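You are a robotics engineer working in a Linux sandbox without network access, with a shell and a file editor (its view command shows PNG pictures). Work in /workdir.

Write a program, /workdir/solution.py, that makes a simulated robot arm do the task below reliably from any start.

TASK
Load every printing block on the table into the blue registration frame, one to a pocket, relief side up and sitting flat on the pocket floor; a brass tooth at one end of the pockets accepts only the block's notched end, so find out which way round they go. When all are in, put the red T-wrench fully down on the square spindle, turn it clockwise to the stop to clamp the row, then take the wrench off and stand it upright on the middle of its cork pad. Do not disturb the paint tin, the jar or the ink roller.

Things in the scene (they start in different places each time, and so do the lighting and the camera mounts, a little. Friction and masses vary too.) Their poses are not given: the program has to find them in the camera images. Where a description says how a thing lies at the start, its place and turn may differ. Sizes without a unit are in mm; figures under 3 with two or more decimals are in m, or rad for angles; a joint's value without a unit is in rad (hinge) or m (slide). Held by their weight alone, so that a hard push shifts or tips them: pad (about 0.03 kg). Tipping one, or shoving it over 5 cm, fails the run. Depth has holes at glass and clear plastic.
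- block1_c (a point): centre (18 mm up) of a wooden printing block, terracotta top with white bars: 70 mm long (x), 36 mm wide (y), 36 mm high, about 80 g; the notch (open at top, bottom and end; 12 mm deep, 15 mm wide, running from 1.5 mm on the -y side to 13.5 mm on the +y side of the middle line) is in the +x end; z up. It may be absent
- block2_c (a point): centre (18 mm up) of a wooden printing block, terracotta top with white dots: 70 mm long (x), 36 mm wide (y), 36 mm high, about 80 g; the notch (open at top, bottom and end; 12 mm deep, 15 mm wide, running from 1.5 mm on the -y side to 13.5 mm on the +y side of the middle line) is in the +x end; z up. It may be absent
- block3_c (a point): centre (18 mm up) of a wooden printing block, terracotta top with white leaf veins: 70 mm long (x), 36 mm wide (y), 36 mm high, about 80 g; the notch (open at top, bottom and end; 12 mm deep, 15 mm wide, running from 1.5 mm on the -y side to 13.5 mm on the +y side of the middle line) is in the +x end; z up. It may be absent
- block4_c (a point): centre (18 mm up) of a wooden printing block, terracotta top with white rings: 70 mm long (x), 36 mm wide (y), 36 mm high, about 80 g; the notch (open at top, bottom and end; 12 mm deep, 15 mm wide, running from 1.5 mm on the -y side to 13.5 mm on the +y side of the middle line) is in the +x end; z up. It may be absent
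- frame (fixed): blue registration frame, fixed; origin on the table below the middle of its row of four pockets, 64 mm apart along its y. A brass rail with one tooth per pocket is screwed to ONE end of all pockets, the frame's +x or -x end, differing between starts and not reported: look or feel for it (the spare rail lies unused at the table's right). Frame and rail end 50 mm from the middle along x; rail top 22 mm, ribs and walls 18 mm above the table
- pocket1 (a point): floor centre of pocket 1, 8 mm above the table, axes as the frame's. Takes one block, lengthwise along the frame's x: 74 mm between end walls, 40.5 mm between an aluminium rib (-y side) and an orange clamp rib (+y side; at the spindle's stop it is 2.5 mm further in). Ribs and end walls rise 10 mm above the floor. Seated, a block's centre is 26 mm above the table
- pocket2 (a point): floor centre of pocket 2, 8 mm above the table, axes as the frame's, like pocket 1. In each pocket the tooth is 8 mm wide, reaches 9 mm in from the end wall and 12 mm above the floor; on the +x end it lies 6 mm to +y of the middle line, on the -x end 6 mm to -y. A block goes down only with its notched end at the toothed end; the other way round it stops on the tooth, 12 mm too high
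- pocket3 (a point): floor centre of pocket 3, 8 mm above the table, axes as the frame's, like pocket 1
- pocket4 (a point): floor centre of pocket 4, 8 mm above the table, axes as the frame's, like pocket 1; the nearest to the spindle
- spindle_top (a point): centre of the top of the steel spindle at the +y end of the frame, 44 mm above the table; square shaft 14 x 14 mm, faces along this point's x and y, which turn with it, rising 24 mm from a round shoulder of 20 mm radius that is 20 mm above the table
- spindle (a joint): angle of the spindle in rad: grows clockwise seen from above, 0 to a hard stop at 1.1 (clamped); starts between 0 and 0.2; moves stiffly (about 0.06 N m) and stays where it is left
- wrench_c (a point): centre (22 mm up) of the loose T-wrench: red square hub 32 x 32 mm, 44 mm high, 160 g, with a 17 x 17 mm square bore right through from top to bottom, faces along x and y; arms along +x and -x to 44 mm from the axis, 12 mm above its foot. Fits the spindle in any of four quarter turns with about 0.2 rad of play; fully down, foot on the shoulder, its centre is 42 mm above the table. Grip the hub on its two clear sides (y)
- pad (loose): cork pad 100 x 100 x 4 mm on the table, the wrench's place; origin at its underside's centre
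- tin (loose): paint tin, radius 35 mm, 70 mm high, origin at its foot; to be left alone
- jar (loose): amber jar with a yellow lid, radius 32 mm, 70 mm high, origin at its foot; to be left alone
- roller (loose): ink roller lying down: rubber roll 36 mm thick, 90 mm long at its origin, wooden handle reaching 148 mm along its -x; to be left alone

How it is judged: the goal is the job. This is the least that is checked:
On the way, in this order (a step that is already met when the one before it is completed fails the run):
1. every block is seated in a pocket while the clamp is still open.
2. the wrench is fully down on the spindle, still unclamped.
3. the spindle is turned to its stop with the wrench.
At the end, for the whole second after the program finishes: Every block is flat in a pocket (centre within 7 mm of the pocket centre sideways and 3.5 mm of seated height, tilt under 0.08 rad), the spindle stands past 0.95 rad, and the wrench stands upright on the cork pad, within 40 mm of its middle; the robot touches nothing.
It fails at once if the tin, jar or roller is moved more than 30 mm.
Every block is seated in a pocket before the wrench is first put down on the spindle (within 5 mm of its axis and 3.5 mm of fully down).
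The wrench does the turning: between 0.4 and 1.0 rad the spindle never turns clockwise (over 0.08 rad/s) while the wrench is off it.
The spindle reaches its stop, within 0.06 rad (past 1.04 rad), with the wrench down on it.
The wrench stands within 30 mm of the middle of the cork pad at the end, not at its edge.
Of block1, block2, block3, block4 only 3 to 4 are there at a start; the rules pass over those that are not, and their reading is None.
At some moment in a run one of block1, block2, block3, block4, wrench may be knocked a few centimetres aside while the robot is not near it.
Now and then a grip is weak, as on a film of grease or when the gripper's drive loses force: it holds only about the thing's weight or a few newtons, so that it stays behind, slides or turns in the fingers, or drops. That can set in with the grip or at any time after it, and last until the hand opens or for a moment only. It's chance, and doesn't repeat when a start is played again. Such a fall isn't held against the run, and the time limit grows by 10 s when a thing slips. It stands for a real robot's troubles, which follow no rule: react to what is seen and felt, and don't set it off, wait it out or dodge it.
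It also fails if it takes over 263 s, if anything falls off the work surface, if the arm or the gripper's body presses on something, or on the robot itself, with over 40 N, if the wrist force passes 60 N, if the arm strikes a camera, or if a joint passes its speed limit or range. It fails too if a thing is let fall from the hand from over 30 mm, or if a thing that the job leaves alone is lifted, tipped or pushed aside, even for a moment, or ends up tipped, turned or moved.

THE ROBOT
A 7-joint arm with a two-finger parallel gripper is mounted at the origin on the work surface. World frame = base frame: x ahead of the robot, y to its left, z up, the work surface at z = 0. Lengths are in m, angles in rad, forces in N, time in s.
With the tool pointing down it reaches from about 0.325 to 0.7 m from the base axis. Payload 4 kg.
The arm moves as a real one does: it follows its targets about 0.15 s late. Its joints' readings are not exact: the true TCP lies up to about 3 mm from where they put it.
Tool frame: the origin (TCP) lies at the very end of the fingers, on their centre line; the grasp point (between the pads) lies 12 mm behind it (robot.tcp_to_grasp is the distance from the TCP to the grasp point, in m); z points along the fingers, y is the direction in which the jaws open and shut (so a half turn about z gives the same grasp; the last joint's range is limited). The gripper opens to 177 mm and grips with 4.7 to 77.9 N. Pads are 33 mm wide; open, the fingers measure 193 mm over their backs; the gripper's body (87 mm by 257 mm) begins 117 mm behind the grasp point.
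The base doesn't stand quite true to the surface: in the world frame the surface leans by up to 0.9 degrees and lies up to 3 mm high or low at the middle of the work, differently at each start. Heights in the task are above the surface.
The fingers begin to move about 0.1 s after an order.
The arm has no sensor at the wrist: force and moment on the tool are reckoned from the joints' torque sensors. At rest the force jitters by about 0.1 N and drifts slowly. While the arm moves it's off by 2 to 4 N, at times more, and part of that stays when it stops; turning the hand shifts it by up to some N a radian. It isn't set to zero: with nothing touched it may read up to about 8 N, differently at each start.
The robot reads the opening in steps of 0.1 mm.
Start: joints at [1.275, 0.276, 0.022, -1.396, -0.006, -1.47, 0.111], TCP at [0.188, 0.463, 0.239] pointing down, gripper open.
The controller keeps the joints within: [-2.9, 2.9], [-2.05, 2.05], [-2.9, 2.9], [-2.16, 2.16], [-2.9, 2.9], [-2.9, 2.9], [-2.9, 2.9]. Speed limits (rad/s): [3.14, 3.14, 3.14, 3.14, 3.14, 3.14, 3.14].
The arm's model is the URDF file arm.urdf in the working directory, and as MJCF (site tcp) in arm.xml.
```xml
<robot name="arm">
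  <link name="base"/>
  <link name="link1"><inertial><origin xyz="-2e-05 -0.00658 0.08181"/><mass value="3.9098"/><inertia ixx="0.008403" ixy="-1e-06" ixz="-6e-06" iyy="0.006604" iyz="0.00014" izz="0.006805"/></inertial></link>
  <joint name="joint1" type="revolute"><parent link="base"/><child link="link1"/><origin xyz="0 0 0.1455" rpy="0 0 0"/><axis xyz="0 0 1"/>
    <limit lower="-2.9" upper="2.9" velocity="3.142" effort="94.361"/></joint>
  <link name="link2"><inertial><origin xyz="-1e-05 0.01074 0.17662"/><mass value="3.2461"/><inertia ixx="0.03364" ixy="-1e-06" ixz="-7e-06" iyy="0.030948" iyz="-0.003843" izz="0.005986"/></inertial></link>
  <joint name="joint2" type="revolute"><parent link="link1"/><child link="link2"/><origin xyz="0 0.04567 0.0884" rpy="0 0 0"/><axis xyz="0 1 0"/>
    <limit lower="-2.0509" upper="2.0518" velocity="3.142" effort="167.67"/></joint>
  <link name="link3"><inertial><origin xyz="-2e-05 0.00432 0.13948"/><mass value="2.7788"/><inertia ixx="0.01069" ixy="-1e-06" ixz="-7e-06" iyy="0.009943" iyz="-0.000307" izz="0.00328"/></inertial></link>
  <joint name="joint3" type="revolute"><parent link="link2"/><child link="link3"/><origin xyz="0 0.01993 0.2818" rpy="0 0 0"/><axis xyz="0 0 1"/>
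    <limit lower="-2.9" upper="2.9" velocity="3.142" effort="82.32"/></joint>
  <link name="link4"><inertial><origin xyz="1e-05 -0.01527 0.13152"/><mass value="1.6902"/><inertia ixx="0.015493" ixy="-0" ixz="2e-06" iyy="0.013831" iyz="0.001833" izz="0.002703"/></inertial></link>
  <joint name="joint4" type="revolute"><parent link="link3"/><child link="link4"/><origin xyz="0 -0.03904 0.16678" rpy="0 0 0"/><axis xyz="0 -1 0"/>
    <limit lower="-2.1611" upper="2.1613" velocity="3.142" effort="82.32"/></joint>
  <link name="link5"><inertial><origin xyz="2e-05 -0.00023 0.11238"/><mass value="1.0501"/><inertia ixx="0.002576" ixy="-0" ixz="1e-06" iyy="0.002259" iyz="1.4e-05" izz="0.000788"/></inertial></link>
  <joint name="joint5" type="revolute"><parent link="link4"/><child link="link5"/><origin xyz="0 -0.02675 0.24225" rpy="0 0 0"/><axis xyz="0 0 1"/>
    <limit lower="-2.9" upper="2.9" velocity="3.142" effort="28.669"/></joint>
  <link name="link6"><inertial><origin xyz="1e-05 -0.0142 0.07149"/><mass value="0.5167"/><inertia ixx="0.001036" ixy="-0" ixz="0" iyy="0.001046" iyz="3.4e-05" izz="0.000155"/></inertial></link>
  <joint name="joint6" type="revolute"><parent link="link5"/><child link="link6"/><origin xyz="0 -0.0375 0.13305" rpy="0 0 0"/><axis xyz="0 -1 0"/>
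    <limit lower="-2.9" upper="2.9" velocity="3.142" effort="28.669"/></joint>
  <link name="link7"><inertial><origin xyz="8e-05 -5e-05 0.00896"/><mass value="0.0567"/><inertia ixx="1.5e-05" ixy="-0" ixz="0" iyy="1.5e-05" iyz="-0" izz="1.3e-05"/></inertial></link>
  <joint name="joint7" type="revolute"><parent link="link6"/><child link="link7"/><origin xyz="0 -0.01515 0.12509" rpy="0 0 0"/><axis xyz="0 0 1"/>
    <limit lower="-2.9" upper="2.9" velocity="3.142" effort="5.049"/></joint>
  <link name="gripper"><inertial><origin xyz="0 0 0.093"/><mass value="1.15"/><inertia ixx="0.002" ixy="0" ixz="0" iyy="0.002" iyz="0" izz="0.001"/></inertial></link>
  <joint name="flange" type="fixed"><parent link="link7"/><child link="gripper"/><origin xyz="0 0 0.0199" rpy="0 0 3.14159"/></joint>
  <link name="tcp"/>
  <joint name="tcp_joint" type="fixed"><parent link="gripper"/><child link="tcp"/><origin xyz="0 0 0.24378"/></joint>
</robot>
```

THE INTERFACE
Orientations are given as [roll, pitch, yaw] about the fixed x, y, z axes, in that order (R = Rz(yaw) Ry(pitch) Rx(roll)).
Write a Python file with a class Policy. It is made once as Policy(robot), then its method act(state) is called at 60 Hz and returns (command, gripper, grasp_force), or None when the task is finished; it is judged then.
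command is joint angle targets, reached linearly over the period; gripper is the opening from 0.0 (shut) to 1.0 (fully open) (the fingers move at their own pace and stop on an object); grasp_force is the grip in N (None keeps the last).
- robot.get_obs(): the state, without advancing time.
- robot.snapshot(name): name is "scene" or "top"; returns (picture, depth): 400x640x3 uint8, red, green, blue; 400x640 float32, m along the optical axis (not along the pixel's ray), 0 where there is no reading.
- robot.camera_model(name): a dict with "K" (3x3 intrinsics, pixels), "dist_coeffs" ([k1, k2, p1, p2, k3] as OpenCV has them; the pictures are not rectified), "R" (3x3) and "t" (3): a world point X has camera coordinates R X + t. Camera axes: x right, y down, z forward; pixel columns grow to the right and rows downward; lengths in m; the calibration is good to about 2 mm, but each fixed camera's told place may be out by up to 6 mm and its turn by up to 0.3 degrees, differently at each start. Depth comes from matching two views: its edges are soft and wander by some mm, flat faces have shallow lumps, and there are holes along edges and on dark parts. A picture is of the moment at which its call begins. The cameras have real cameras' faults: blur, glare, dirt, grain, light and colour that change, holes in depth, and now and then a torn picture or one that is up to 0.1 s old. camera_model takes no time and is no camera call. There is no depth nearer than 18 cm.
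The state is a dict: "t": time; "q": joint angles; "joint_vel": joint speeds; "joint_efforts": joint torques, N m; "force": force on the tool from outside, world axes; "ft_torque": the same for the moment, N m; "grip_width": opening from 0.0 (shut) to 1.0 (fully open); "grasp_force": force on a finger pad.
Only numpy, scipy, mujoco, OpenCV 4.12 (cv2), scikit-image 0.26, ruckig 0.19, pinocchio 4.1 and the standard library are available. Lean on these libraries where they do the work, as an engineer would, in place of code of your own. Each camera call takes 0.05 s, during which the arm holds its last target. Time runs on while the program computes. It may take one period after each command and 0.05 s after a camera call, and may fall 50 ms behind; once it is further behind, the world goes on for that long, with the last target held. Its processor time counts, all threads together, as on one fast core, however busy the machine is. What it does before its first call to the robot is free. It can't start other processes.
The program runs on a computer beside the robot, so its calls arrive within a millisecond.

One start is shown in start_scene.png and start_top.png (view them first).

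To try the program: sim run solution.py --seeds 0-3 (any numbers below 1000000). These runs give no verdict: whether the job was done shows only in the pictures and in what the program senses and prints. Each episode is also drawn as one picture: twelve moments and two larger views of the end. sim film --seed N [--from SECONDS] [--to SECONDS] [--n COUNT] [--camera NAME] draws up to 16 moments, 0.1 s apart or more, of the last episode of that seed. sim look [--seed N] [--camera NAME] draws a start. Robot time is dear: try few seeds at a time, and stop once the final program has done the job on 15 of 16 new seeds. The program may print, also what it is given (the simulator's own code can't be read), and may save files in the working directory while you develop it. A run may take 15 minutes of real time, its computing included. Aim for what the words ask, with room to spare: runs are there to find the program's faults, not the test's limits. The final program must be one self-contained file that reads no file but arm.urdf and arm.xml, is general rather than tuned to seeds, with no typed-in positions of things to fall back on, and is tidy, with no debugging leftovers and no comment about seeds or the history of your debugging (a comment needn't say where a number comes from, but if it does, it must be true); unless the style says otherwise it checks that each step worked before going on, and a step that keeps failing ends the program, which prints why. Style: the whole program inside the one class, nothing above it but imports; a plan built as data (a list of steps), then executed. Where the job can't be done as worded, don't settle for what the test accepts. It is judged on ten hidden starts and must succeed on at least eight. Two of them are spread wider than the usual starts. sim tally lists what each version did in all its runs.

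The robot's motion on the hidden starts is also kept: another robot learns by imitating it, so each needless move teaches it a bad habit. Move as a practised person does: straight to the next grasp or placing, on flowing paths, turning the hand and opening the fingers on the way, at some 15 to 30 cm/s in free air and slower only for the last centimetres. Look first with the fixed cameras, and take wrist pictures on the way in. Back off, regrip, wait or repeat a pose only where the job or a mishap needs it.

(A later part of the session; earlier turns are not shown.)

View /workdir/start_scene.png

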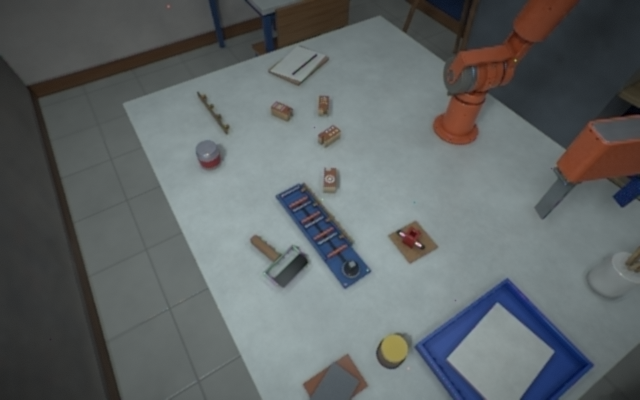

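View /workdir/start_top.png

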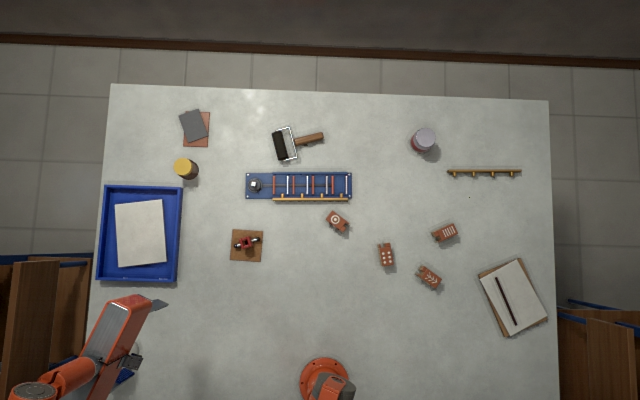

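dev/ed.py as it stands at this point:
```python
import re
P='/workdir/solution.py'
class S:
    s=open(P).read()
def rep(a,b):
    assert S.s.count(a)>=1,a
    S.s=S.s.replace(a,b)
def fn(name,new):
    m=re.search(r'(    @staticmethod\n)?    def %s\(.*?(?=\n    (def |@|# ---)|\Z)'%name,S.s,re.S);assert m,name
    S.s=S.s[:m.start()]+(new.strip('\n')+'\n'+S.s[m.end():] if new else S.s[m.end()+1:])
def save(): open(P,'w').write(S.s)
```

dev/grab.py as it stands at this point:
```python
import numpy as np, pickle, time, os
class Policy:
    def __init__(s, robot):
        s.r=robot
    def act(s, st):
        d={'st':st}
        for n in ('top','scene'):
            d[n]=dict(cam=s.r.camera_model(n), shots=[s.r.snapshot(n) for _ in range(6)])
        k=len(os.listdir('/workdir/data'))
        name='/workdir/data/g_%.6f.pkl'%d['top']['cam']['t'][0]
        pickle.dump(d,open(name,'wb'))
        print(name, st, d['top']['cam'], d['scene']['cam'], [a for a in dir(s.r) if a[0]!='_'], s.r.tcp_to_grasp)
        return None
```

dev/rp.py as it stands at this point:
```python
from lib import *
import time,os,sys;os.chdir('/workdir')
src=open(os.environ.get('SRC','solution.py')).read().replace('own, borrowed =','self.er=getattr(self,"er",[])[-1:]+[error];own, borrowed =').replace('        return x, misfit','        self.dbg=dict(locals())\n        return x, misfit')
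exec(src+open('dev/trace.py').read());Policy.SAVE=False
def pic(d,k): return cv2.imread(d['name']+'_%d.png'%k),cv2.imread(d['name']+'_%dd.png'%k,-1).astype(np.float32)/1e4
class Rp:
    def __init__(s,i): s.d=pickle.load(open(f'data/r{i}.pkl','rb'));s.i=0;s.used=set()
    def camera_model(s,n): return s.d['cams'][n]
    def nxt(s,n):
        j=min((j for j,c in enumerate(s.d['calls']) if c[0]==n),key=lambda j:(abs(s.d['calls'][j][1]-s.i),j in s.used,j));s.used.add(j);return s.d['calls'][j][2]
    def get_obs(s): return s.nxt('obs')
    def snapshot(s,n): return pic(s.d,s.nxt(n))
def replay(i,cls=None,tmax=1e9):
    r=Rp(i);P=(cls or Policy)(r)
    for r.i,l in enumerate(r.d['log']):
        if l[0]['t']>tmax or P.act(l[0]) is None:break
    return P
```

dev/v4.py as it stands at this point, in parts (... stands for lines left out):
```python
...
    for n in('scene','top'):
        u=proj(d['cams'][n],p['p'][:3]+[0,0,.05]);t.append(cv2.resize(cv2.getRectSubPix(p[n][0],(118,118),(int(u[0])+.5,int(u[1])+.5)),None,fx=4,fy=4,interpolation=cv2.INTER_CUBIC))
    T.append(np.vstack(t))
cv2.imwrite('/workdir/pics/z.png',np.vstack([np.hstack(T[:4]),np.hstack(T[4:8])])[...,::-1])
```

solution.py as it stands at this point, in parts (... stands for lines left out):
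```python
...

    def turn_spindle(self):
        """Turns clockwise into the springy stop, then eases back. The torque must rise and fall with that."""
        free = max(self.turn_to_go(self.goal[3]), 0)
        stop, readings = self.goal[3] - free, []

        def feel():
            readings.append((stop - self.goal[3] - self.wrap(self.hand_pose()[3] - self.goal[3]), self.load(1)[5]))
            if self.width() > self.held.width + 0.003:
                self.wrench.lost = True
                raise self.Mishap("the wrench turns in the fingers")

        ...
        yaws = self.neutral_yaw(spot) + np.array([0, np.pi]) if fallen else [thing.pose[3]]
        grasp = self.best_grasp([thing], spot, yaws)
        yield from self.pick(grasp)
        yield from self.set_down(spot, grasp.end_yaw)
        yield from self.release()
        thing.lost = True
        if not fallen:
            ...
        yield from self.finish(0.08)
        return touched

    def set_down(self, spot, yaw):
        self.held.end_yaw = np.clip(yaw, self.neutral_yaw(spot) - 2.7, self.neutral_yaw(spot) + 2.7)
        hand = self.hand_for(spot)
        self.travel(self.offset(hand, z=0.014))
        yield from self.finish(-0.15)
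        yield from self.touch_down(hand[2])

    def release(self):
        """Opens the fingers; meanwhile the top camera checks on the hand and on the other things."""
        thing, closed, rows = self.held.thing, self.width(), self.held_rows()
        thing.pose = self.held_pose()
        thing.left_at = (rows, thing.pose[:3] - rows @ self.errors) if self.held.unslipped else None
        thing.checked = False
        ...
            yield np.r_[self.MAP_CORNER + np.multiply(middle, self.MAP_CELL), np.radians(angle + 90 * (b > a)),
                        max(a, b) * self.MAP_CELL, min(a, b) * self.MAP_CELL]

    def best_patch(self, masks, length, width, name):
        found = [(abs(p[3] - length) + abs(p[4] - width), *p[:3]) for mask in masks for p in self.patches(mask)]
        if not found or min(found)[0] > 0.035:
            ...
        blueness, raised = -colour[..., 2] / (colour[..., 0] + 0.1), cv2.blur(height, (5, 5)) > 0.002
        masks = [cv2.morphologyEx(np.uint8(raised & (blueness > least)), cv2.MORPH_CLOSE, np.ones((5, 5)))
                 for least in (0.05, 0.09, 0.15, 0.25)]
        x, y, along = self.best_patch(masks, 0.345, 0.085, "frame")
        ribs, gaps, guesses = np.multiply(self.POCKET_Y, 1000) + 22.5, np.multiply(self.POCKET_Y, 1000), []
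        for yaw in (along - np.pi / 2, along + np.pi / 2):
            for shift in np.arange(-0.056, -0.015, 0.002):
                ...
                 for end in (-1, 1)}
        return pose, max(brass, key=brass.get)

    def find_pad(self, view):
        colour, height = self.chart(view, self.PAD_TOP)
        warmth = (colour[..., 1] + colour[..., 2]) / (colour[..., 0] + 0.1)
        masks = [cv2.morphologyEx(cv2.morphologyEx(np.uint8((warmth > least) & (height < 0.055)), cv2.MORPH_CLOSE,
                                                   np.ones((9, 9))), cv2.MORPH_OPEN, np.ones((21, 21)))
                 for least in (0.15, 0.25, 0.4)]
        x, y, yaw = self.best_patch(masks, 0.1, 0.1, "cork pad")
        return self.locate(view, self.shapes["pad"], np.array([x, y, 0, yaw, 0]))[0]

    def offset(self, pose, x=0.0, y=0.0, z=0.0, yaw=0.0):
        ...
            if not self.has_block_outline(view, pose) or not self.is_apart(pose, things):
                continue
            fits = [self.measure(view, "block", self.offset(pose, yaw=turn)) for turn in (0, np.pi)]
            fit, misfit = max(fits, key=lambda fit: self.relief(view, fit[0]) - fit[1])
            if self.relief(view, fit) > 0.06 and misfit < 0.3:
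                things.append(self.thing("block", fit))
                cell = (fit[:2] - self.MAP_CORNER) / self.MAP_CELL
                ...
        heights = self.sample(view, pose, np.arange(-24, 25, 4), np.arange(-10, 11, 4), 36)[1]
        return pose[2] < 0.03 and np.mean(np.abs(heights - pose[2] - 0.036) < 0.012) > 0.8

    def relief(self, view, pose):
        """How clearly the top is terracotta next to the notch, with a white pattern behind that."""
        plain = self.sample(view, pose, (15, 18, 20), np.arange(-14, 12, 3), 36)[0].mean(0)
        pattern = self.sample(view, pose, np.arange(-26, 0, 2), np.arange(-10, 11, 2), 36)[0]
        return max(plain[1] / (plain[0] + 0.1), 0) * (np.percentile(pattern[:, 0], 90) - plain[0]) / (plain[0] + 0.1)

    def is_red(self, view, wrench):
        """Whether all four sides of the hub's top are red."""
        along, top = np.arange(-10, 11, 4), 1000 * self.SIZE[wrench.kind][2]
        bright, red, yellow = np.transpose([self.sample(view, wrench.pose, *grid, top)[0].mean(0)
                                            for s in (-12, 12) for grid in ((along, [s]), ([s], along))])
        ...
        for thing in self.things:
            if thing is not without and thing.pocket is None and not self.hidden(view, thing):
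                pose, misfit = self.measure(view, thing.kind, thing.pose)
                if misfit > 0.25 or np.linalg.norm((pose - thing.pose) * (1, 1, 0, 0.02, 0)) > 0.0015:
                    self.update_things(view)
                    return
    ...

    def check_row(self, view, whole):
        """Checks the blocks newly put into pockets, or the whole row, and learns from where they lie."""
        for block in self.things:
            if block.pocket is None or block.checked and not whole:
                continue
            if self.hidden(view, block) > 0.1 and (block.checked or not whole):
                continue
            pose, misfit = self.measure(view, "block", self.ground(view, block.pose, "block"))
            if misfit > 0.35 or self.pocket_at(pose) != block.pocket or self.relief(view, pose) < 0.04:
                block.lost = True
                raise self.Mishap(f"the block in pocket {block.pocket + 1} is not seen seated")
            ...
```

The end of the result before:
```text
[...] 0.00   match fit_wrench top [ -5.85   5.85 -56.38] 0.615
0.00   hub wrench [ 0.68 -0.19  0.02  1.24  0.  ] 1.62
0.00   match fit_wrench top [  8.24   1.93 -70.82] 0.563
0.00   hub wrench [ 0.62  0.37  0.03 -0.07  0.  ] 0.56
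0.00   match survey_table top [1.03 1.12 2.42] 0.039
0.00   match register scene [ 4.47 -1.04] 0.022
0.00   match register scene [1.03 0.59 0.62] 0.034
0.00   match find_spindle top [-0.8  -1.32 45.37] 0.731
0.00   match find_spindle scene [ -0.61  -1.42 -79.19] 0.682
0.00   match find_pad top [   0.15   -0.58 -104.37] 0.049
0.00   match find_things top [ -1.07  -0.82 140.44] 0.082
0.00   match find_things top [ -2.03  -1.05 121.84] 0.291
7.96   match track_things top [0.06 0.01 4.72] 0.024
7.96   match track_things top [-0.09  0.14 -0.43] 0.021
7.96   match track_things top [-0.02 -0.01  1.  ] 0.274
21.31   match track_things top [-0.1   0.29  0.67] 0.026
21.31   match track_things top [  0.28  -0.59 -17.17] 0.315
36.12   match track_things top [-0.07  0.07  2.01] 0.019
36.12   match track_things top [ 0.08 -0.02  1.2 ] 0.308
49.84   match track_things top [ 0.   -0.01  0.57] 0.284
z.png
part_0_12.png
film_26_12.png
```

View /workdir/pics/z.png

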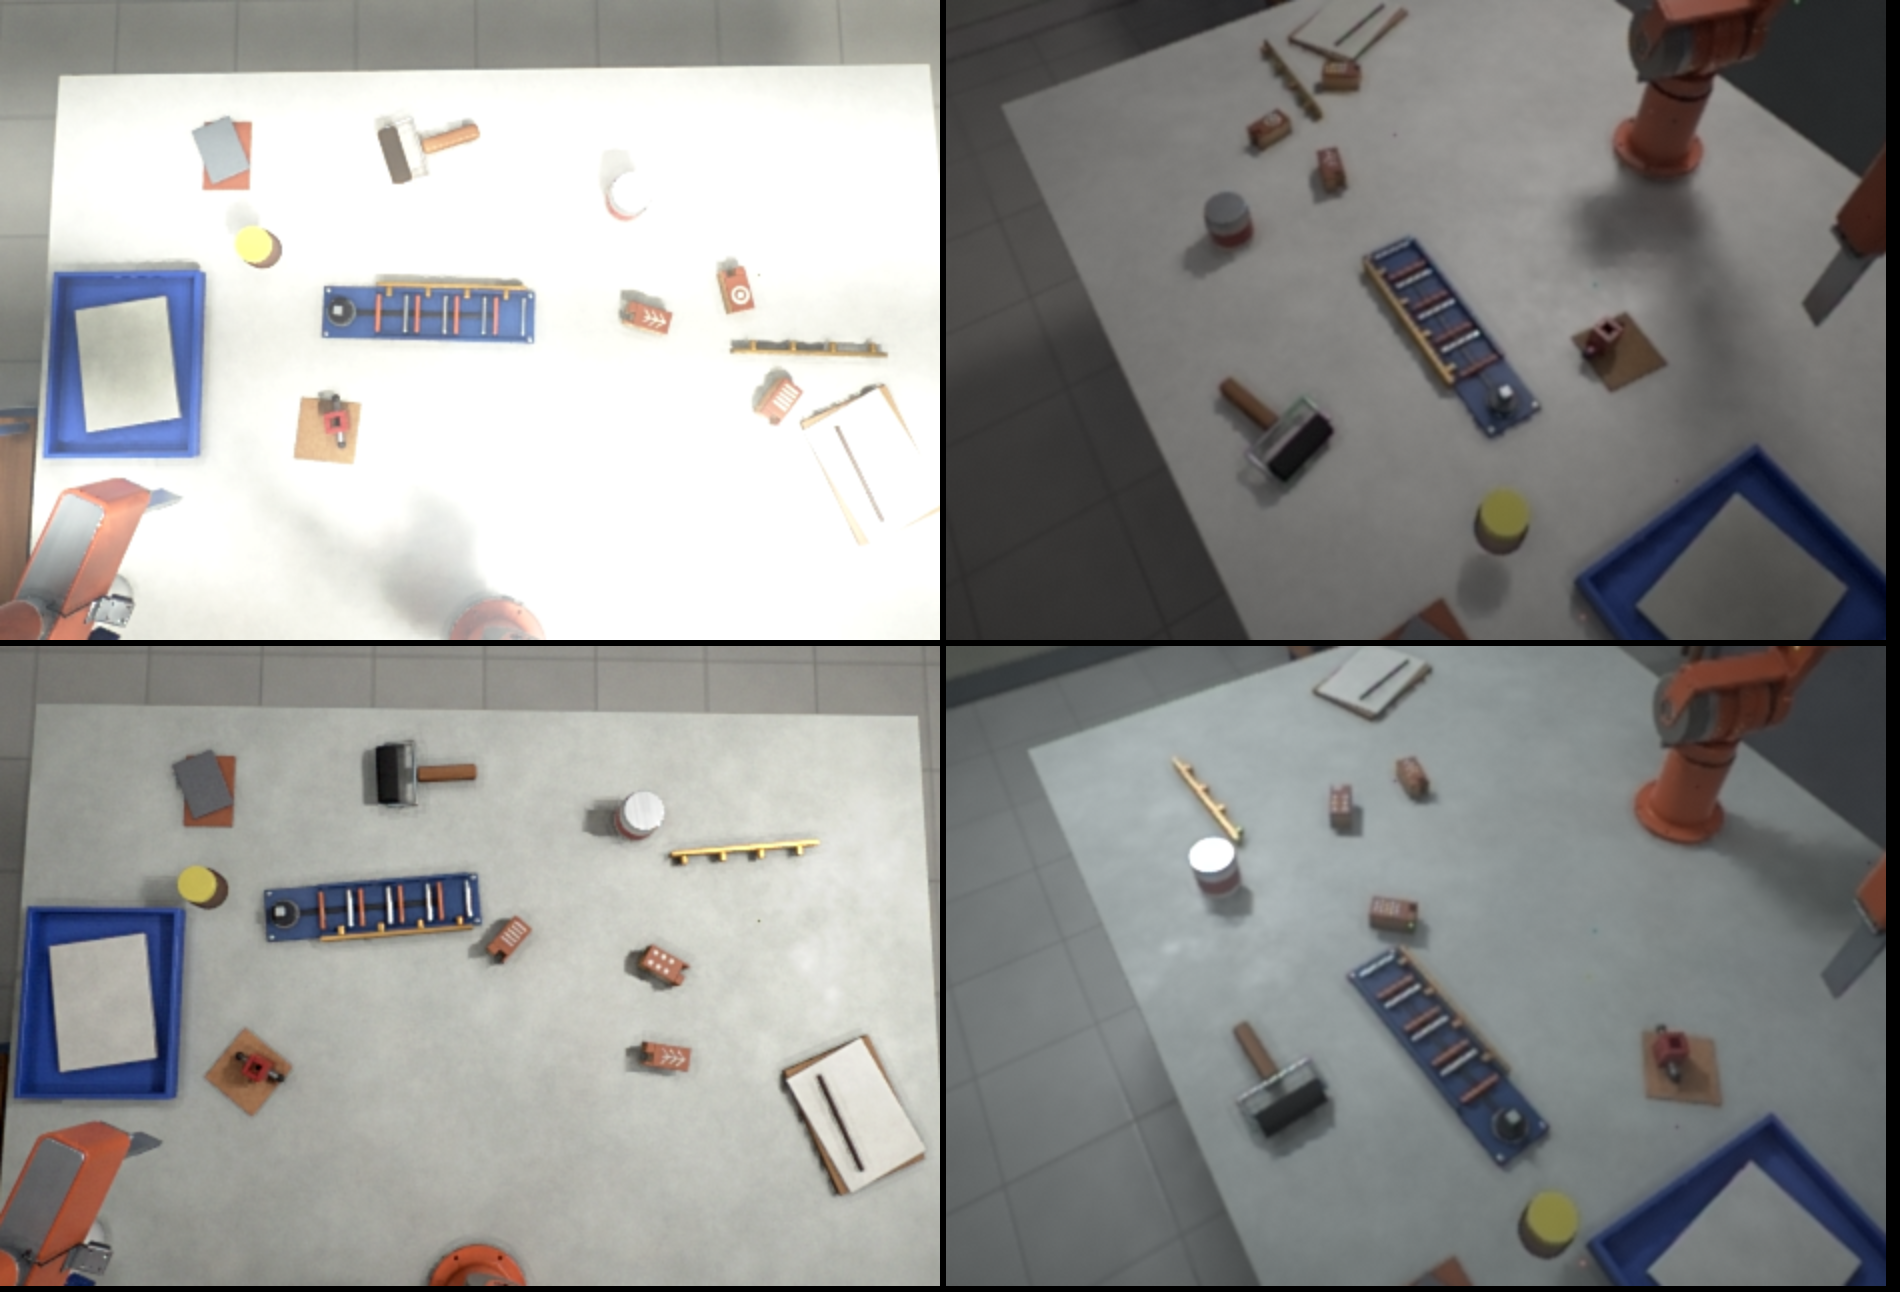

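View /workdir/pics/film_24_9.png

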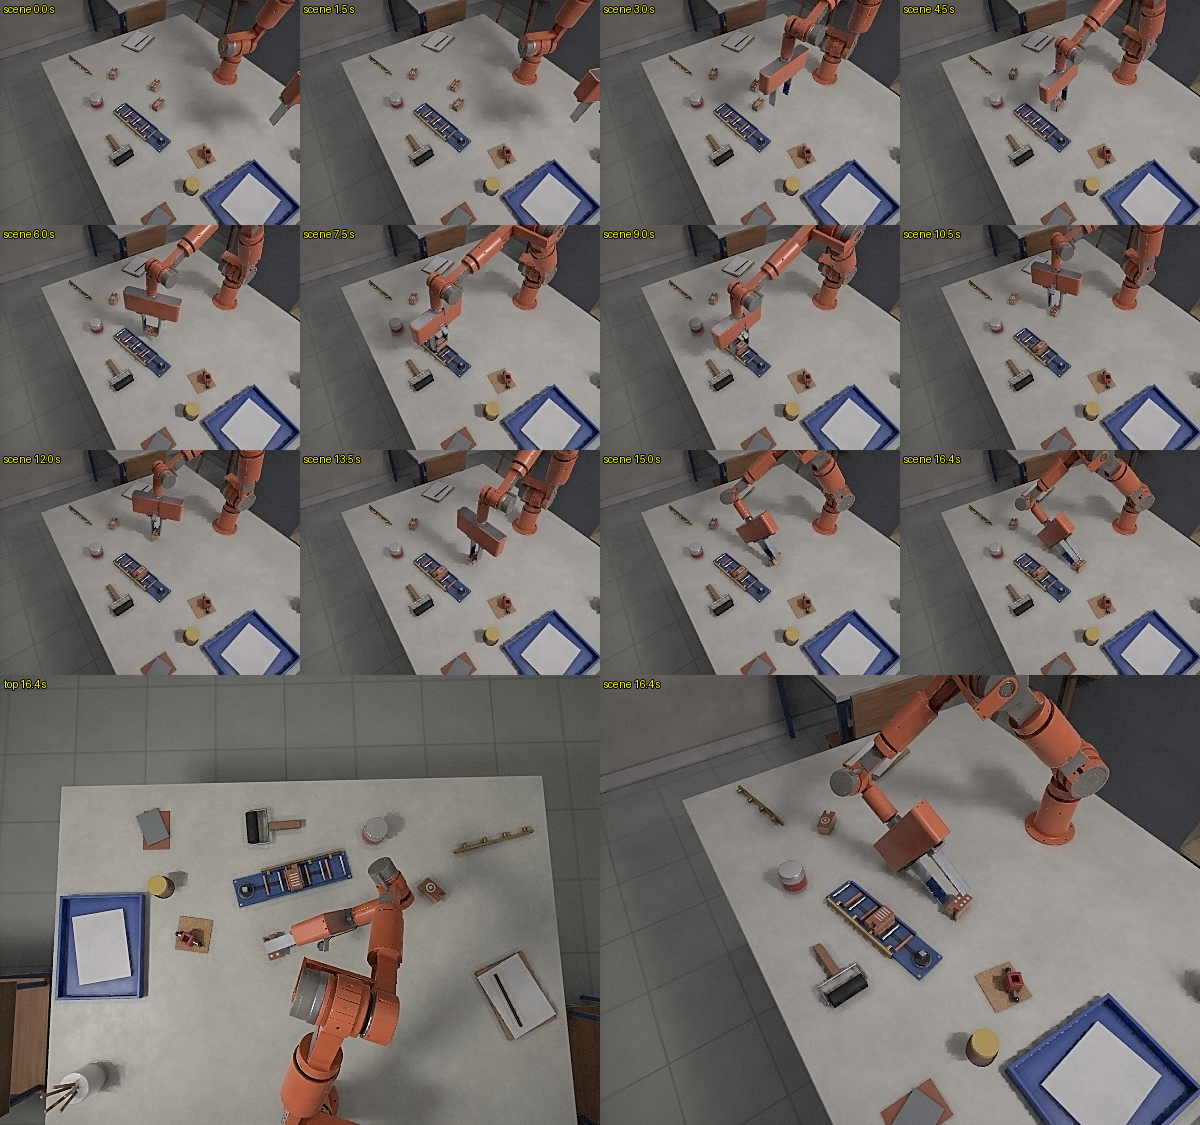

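```bash
cd /workdir/dev; python3 - <<'E'
from ed import *
fn('relief','''
    def relief(self, view, pose):
        """How clearly (0..1) the top is terracotta next to the notch, with a white pattern behind that."""
        bright, red, yellow = self.sample(view, pose, (15, 18, 20), np.arange(-14, 12, 3), 36)[0].mean(0)
        if red < max(0.04, 0.08 * bright, 0.7 * yellow):
            return 0.0
        pattern = self.sample(view, pose, np.arange(-26, -8, 2), np.arange(-10, 11, 2), 36)[0]
        return max(1 - np.percentile(pattern[:, 1] / (pattern[:, 0] + 0.01), 25) * bright / red, 0.0)
''')
rep("self.relief(view, fit) > 0.06","self.relief(view, fit) > 0.25");rep("self.relief(view, pose) < 0.04","self.relief(view, pose) < 0.2")
rep("self.relief(view, fit[0]) - fit[1]","self.relief(view, fit[0]) - 3 * fit[1]")
fn('find_pad','''
    def find_pad(self, view):
        colour, height = self.chart(view, self.PAD_TOP)
        cork = self.ramp((colour[..., 1] + colour[..., 2]) / (colour[..., 0] + 0.1), 0.08, 0.2) * (height < 0.055)
        for _, x, y, yaw in self.rectangles(cork, 0.1, 0.1, 0.5):
            return self.locate(view, self.shapes["pad"], np.array([x, y, 0, yaw, 0]))[0]
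        raise self.Mishap("the cork pad is not to be seen")
''')
fn('best_patch','')
rep('''        x, y, along = self.best_patch(masks, 0.345, 0.085, "frame")
''','''        sized = [(abs(p[3] - 0.345) + abs(p[4] - 0.085), *p[:3]) for mask in masks for p in self.patches(mask)]
        if not sized or min(sized)[0] > 0.04:
            raise self.Mishap("the frame is not to be seen")
        _, x, y, along = min(sized)
''')
rep("if misfit > 0.25 or np.linalg.norm((pose - thing.pose) * (1, 1, 0, 0.02, 0)) > 0.0015","if misfit > 0.35 or np.linalg.norm((pose - thing.pose) * (1, 1, 0, 0.02, 0)) > 0.0015")
fn('set_down','''
    def set_down(self, spot, yaw):
        thing = self.held.thing
        self.held.end_yaw = np.clip(yaw, self.neutral_yaw(spot) - 2.7, self.neutral_yaw(spot) + 2.7)
        hand = self.hand_for(spot)
        self.travel(self.offset(hand, z=0.016))
        yield from self.finish(-0.15)
        yield from self.touch_down(hand[2] - 0.008)
        yield from self.release()
        thing.pose[2] = spot[2]
''')
rep('''self.goal[3])
        yield from self.release()
''','''self.goal[3])
''')
rep('''grasp.end_yaw)
        yield from self.release()
''','''grasp.end_yaw)
''')
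rep('''self.goal[3])
            yield from self.release()
''','''self.goal[3])
            else:
                yield from self.release()
''')
rep('''        for block in self.things:
            if block.pocket is None or''','''        if whole and any(thing.pocket is None and thing is not self.wrench for thing in self.things):
            raise self.Mishap("a block has left its pocket")
        for block in self.things:
            if block.pocket is None or''')
save()
E
cat > grab.py <<'E'
import pickle
class Policy:
    def __init__(s, robot): s.r=robot
    def act(s, st):
        d={'st':st}
        for n,k in (('top',3),('scene',2)): d[n]=dict(cam=s.r.camera_model(n), shots=([s.r.snapshot(n) for _ in range(k)]*3)[:6])
        name='/workdir/data/g_%.7f.pkl'%d['top']['cam']['t'][0]
        pickle.dump(d,open(name,'wb'));print('LOG',name)
E
cd ..; sim run dev/grab.py --seeds 8-43 > dev/last.txt; tail -1 dev/last.txt; awk '/^seed [0-9]+:/{s=$2;sub(":","",s)} /LOG/{print $2,s}' dev/last.txt | while read n s; do mv $n data/s$s.pkl; done
cat > dev/t13.py <<'E'
from rp import *
class Rb:
    def __init__(s,d): s.d=d;s.k=Counter()
    def camera_model(s,n): return s.d[n]['cam']
    def get_obs(s): return s.d['st']
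    def snapshot(s,n): s.k[n]+=1;return s.d[n]['shots'][(s.k[n]-1)%6]
ims=[]
for i in eval(sys.argv[1]):
    r=Rb(load(i));P=Policy(r);P.TRIES=0;t=time.time();o=P.act(r.d['st']);t=time.time()-t;im=r.d['top']['shots'][0][0][...,::-1].copy()
    if o is None:print(i,'FAIL','\n'.join(P.lines))
    else:
        v=P.top.backdrop;B=[b for b in P.things if b is not P.wrench];L=list(P.lines)
        print(i,'%.1fs'%t,P.frame[[0,1,3]],'fit',[float(l.split()[-1]) for l in L if 'survey' in l or 'pad' in l],'rel',np.array([P.relief(v,b.pose) for b in B]),'wrong',round(max(P.relief(v,P.offset(b.pose,yaw=np.pi)) for b in B),2),'mis',np.array([P.measure(v,b.kind,b.pose)[1] for b in P.things]),'sp',[l.split('[')[1].split()[:2] for l in L if 'spindle' in l])
        for p,l in [(b.pose+[0,0,.036,0,0],.05) for b in P.things]+[(P.pocket_pose(0),.07),(P.pad,.003)]:
            a,b=P.project(P.top,np.array([p[:3],P.offset(p,x=l)[:3]])).round().astype(int);cv2.line(im,a,b,(0,255,0),1)
    ims.append(im[110:330,150:520])
sheet(ims,'pics/z.png')
E
cd dev; OMP_NUM_THREADS=1 python3 t13.py 'range(44)'
```

View /workdir/pics/z.png

```text
36 run
0 0.8s [ 0.67 -0.   -0.04] fit [0.158, 0.158] rel [0.71 0.79 0.68 0.68] wrong 0.0 mis [0.02 0.03 0.01 0.03 0.09] sp [['-2.08', '-0.27'], ['0.07', '0.81']]
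1 0.8s [ 0.69 -0.01  0.07] fit [0.021, 0.035] rel [0.77 0.63 0.66 0.65] wrong 0.0 mis [0.03 0.03 0.03 0.02 0.04] sp [['-1.25', '-0.92'], ['-0.13', '-0.9']]
2 0.7s [ 0.61  0.03 -0.01] fit [0.038, 0.091] rel [0.62 0.63 0.7 ] wrong 0.0 mis [0.01 0.02 0.03 0.07] sp [['-0.32', '-0.3'], ['-1.09', '-1.96']]
3 0.9s [ 0.67 -0.03  0.  ] fit [0.056, 0.022] rel [0.74 0.72 0.79 0.62] wrong 0.0 mis [0.01 0.02 0.05 0.01 0.02] sp [['0.02', '0.25'], ['-0.07', '-0.15']]
4 0.9s [ 0.67 -0.03  0.11] fit [0.054, 0.035] rel [0.68 0.74 0.72 0.82] wrong 0.0 mis [0.03 0.02 0.05 0.06 0.04] sp [['-2.', '-0.48'], ['-1.18', '0.54']]
5 0.7s [0.66 0.   0.16] fit [0.031, 0.111] rel [0.55 0.58 0.63] wrong 0.0 mis [0.01 0.02 0.04 0.07] sp [['-0.66', '-1.12'], ['-1.03', '0.52']]
6 0.8s [ 0.62  0.05 -0.09] fit [0.041, 0.046] rel [0.54 0.54 0.65 0.57] wrong 0.0 mis [0.02 0.02 0.02 0.02 0.05] sp [['-0.64', '-0.33'], ['-0.86', '-0.29']]
7 0.7s [ 0.66  0.01 -0.12] fit [0.03, 0.036] rel [0.65 0.59 0.74 0.59] wrong 0.0 mis [0.01 0.01 0.04 0.01 0.04] sp [['0.12', '-0.44'], ['0.86', '-0.07']]
8 0.8s [ 0.63 -0.06 -0.25] fit [0.042, 0.029] rel [0.68 0.53 0.63 0.57] wrong 0.0 mis [0.05 0.03 0.04 0.04 0.03] sp [['-0.57', '-0.53'], ['-0.84', '-0.68']]
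9 0.8s [0.65 0.   0.23] fit [0.029, 0.056] rel [0.79 0.73 0.72] wrong 0.0 mis [0.04 0.03 0.02 0.05] sp [['-0.19', '-0.25'], ['-0.22', '0.88']]
10 0.7s [0.58 0.03 0.15] fit [0.021, 0.057] rel [0.62 0.62 0.71 0.62] wrong 0.0 mis [0.02 0.02 0.02 0.02 0.05] sp [['-1.32', '-0.38'], ['0.08', '0.99']]
11 0.6s [ 0.52  0.07 -0.03] fit [0.037, 0.048] rel [0.87 0.97 0.89] wrong 0.0 mis [0.08 0.09 0.07 0.05] sp [['-0.86', '-1.33'], ['-0.55', '-1.36']]
12 0.7s [0.61 0.14 0.09] fit [0.03, 0.03] rel [0.57 0.62 0.6 ] wrong 0.0 mis [0.02 0.02 0.02 0.04] sp [['-0.49', '-1.31'], ['0.75', '-0.96']]
13 0.7s [ 0.69  0.02 -0.05] fit [0.033, 0.132] rel [0.63 0.58 0.63 0.7 ] wrong 0.0 mis [0.03 0.03 0.02 0.03 0.08] sp [['-0.58', '0.47'], ['0.13', '0.3']]
14 0.8s [ 0.59 -0.02  0.35] fit [0.028, 0.027] rel [0.58 0.79 0.67 0.6 ] wrong 0.0 mis [0.02 0.03 0.01 0.01 0.04] sp [['-0.17', '-0.5'], ['2.23', '-0.77']]
15 0.6s [0.59 0.16 0.02] fit [0.037, 0.079] rel [0.71 0.59 0.5 ] wrong 0.0 mis [0.03 0.02 0.02 0.04] sp [['-0.02', '-1.3'], ['0.7', '-1.48']]
16 0.7s [0.63 0.12 0.06] fit [0.025, 0.036] rel [0.58 0.57 0.59] wrong 0.0 mis [0.03 0.01 0.03 0.04] sp [['-0.56', '-0.83'], ['0.52', '-0.77']]
17 0.8s [0.55 0.09 0.1 ] fit [0.029, 0.074] rel [0.67 0.69 0.76] wrong 0.0 mis [0.02 0.02 0.03 0.07] sp [['-0.74', '-0.22'], ['-0.16', '1.07']]
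18 0.8s [0.59 0.03 0.12] fit [0.034, 0.069] rel [0.6  0.71 0.76 0.92] wrong 0.0 mis [0.03 0.04 0.03 0.06 0.05] sp [['-0.5', '-0.86'], ['-0.87', '0.14']]
19 0.7s [ 0.68  0.01 -0.06] fit [0.047, 0.047] rel [0.55 0.65 0.64 0.81] wrong 0.0 mis [0.02 0.03 0.02 0.04 0.04] sp [['0.15', '-1.21'], ['-0.52', '-0.7']]
20 0.6s [0.64 0.07 0.28] fit [0.024, 0.037] rel [0.59 0.75 0.65 0.66] wrong 0.0 mis [0.01 0.04 0.02 0.03 0.05] sp [['-0.45', '-0.34'], ['-1.34', '-0.94']]
21 0.7s [0.68 0.04 0.12] fit [0.037, 0.022] rel [0.65 0.69 0.75] wrong 0.0 mis [0.01 0.01 0.03 0.03] sp [['0.31', '0.62'], ['2.', '0.82']]
22 0.7s [ 0.55 -0.03  0.46] fit [0.098, 0.093] rel [0.78 0.67 0.68 0.65] wrong 0.0 mis [0.03 0.01 0.02 0.02 0.05] sp [['-0.78', '-0.31'], ['1.1', '1.03']]
23 0.8s [ 0.53  0.07 -0.06] fit [0.045, 0.042] rel [0.69 0.77 0.67 0.63] wrong 0.0 mis [0.12 0.05 0.03 0.03 0.03] sp [['0.05', '-0.15'], ['1.33', '-0.55']]
24 0.7s [0.64 0.1  0.35] fit [0.035, 0.077] rel [0.81 0.71 0.68] wrong 0.0 mis [0.02 0.02 0.02 0.04] sp [['0.16', '-0.53'], ['-0.07', '-0.23']]
25 0.6s [ 0.56  0.02 -0.16] fit [0.024, 0.027] rel [0.69 0.6  0.65] wrong 0.0 mis [0.03 0.02 0.02 0.03] sp [['-0.39', '-1.32'], ['1.86', '-0.75']]
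26 0.6s [ 0.49 -0.01  0.38] fit [0.035, 0.049] rel [0.67 0.78 0.64] wrong 0.0 mis [0.03 0.03 0.02 0.06] sp [['0.16', '-1.53'], ['-0.46', '-2.62']]
27 0.7s [0.65 0.   0.1 ] fit [0.03, 0.053] rel [0.58 0.68 0.73] wrong 0.0 mis [0.01 0.02 0.03 0.04] sp [['-0.16', '-0.04'], ['1.8', '-0.5']]
28 0.7s [0.46 0.09 0.34] fit [0.041, 0.088] rel [0.57 0.72 0.59] wrong 0.0 mis [0.01 0.03 0.01 0.06] sp [['0.43', '-0.69'], ['2.6', '-0.01']]
29 0.9s [0.68 0.02 0.05] fit [0.048, 0.035] rel [0.68 0.6  0.76 0.69] wrong 0.0 mis [0.01 0.01 0.02 0.02 0.03] sp [['-0.8', '0.17'], ['0.34', '0.25']]
30 0.7s [0.67 0.12 0.28] fit [0.034, 0.052] rel [0.59 0.67 0.58] wrong 0.0 mis [0.02 0.02 0.02 0.05] sp [['0.31', '-1.83'], ['-0.19', '-0.77']]
31 0.7s [0.6  0.07 0.15] fit [0.026, 0.045] rel [0.72 0.68 0.54] wrong 0.0 mis [0.03 0.02 0.01 0.05] sp [['-0.58', '-0.67'], ['-1.17', '-0.44']]
32 0.9s [0.65 0.04 0.11] fit [0.061, 0.02] rel [0.64 0.61 0.77] wrong 0.0 mis [0.01 0.05 0.04 0.03] sp [['-0.25', '0.66'], ['-0.38', '0.58']]
33 0.8s [0.52 0.05 0.08] fit [0.025, 0.026] rel [0.69 0.76 0.67 0.63] wrong 0.0 mis [0.02 0.03 0.02 0.01 0.03] sp [['-0.93', '-0.25'], ['-0.27', '0.35']]
34 0.7s [ 0.49 -0.03  0.41] fit [0.05, 0.029] rel [0.56 0.77 0.51] wrong 0.0 mis [0.03 0.02 0.03 0.03] sp [['0.45', '-1.14'], ['0.75', '-0.43']]
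35 0.6s [ 0.61 -0.02 -0.01] fit [0.037, 0.033] rel [0.58 0.57 0.68] wrong 0.0 mis [0.01 0.02 0.03 0.04] sp [['-1.24', '0.03'], ['-0.79', '-0.13']]
36 0.6s [ 0.67  0.03 -0.06] fit [0.033, 0.049] rel [0.7  0.78 0.62] wrong 0.0 mis [0.02 0.04 0.01 0.05] sp [['0.18', '0.22'], ['1.08', '0.64']]
37 0.9s [0.65 0.02 0.19] fit [0.066, 0.031] rel [0.75 0.54 0.64 0.66] wrong 0.0 mis [0.03 0.01 0.01 0.03 0.03] sp [['-0.66', '0.11'], ['-1.24', '-0.71']]
38 0.8s [ 0.62 -0.03 -0.09] fit [0.055, 0.03] rel [0.69 0.67 0.65 0.83] wrong 0.0 mis [0.03 0.04 0.02 0.05 0.04] sp [['-0.28', '-1.1'], ['1.5', '-0.12']]
0.0 s, survey_table: expected three or four blocks and a wrench, saw {'block': 2, 'wrench': 1}
Giving up: survey_table keeps failing.
39 FAIL 0.00   match survey_table top [ 1.26 -1.05  2.04] 0.094
0.00   match register scene [3.51 4.13] 0.015
0.00   match register scene [0.92 0.85 0.48] 0.03
0.00   match find_spindle top [ -1.08  -0.34 151.12] 0.864
0.00   match find_spindle scene [ 0.3  -0.77 37.97] 0.505
0.00   match find_pad top [0.52 0.39 4.21] 0.041
0.00   match find_things top [-0.92 -1.45 42.18] 0.026
0.00   match find_things top [-1.73 -2.56 43.67] 0.232
0.00   relief [ 0.53 -0.3   0.    0.69  0.  ] 0.72
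0.00   relief [ 0.53 -0.3   0.    3.84  0.  ] 0.0
0.00   relief [ 0.53 -0.3   0.    0.69  0.  ] 0.72
0.00   match find_things top [-1.86 -4.06 26.48] 0.017
0.00   match find_things top [-2.25 -4.68 26.92] 0.163
0.00   relief [ 0.47 -0.4   0.    0.55  0.  ] 0.63
0.00   relief [ 0.47 -0.4   0.    3.69  0.  ] 0.0
0.00   relief [ 0.47 -0.4   0.    0.55  0.  ] 0.63
0.00   match find_things top [ 0.36 -0.03  5.08] 0.348
0.00   match find_things top [0.59 1.56 3.44] 0.119
0.00   relief [ 0.55 -0.07  0.    1.57  0.  ] 0.31
0.00   relief [ 0.55 -0.07  0.    4.71  0.  ] 0.09
0.00   relief [ 0.55 -0.07  0.    4.71  0.  ] 0.09
0.00   match find_things top [  1.69  -2.17 -46.32] 0.266
0.00   match find_things top [  2.96  -1.04 -56.47] 0.073
0.00   relief [ 0.42 -0.22  0.    1.77  0.  ] 0.0
0.00   relief [ 0.42 -0.22  0.    4.91  0.  ] 0.0
0.00   relief [ 0.42 -0.22  0.    4.91  0.  ] 0.0
0.00   match fit_wrench top [-1.27  1.45 46.16] 0.049
0.00   hub wrench [0.42 0.28 0.   4.45 0.  ] 0.05R
0.00   match fit_wrench top [ 4.56 10.47 56.04] 0.527
0.00   hub wrench [ 0.56 -0.07  0.    4.36  0.  ] 1.53
0.00   match fit_wrench top [ -2.11   5.72 173.11] 0.48
0.00   hub wrench [ 0.42 -0.22  0.    1.47  0.  ] 1.48
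0.00   match fit_wrench top [ -9.99   2.75 -53.5 ] 0.201
0.00   hub wrench [0.67 0.42 0.03 6.05 0.  ] 1.2
0.00   match fit_wrench top [  7.53   5.84 -34.14] 0.505
0.00   hub wrench [0.66 0.41 0.02 0.17 0.  ] 1.51
0.00   match fit_wrench top [ -1.07  -1.69 -60.95] 0.79
0.00   hub wrench [ 0.72 -0.25  0.02 -0.06  0.  ] 0.79
0.00   match fit_wrench top [  0.42  -6.29 345.74] 0.738
0.00   hub wrench [ 0.42 -0.2   0.    1.65  0.  ] 1.74
40 0.7s [0.65 0.02 0.09] fit [0.036, 0.054] rel [0.65 0.77 0.67 0.66] wrong 0.0 mis [0.02 0.03 0.02 0.02 0.05] sp [['-0.01', '-1.15'], ['-1.18', '-0.72']]
41 0.7s [0.47 0.14 0.45] fit [0.042, 0.04] rel [0.46 0.62 0.52] wrong 0.0 mis [0.01 0.02 0.01 0.03] sp [['-0.13', '-0.21'], ['1.64', '0.93']]
42 0.8s [ 0.66 -0.01  0.25] fit [0.041, 0.027] rel [0.63 0.59 0.63] wrong 0.0 mis [0.01 0.02 0.01 0.03] sp [['-0.39', '0.1'], ['1.', '-0.63']]
43 0.7s [0.58 0.01 0.27] fit [0.02, 0.026] rel [0.63 0.59 0.62] wrong 0.0 mis [0.01 0.01 0.02 0.04] sp [['-0.51', '0.05'], ['0.09', '0.62']]
```

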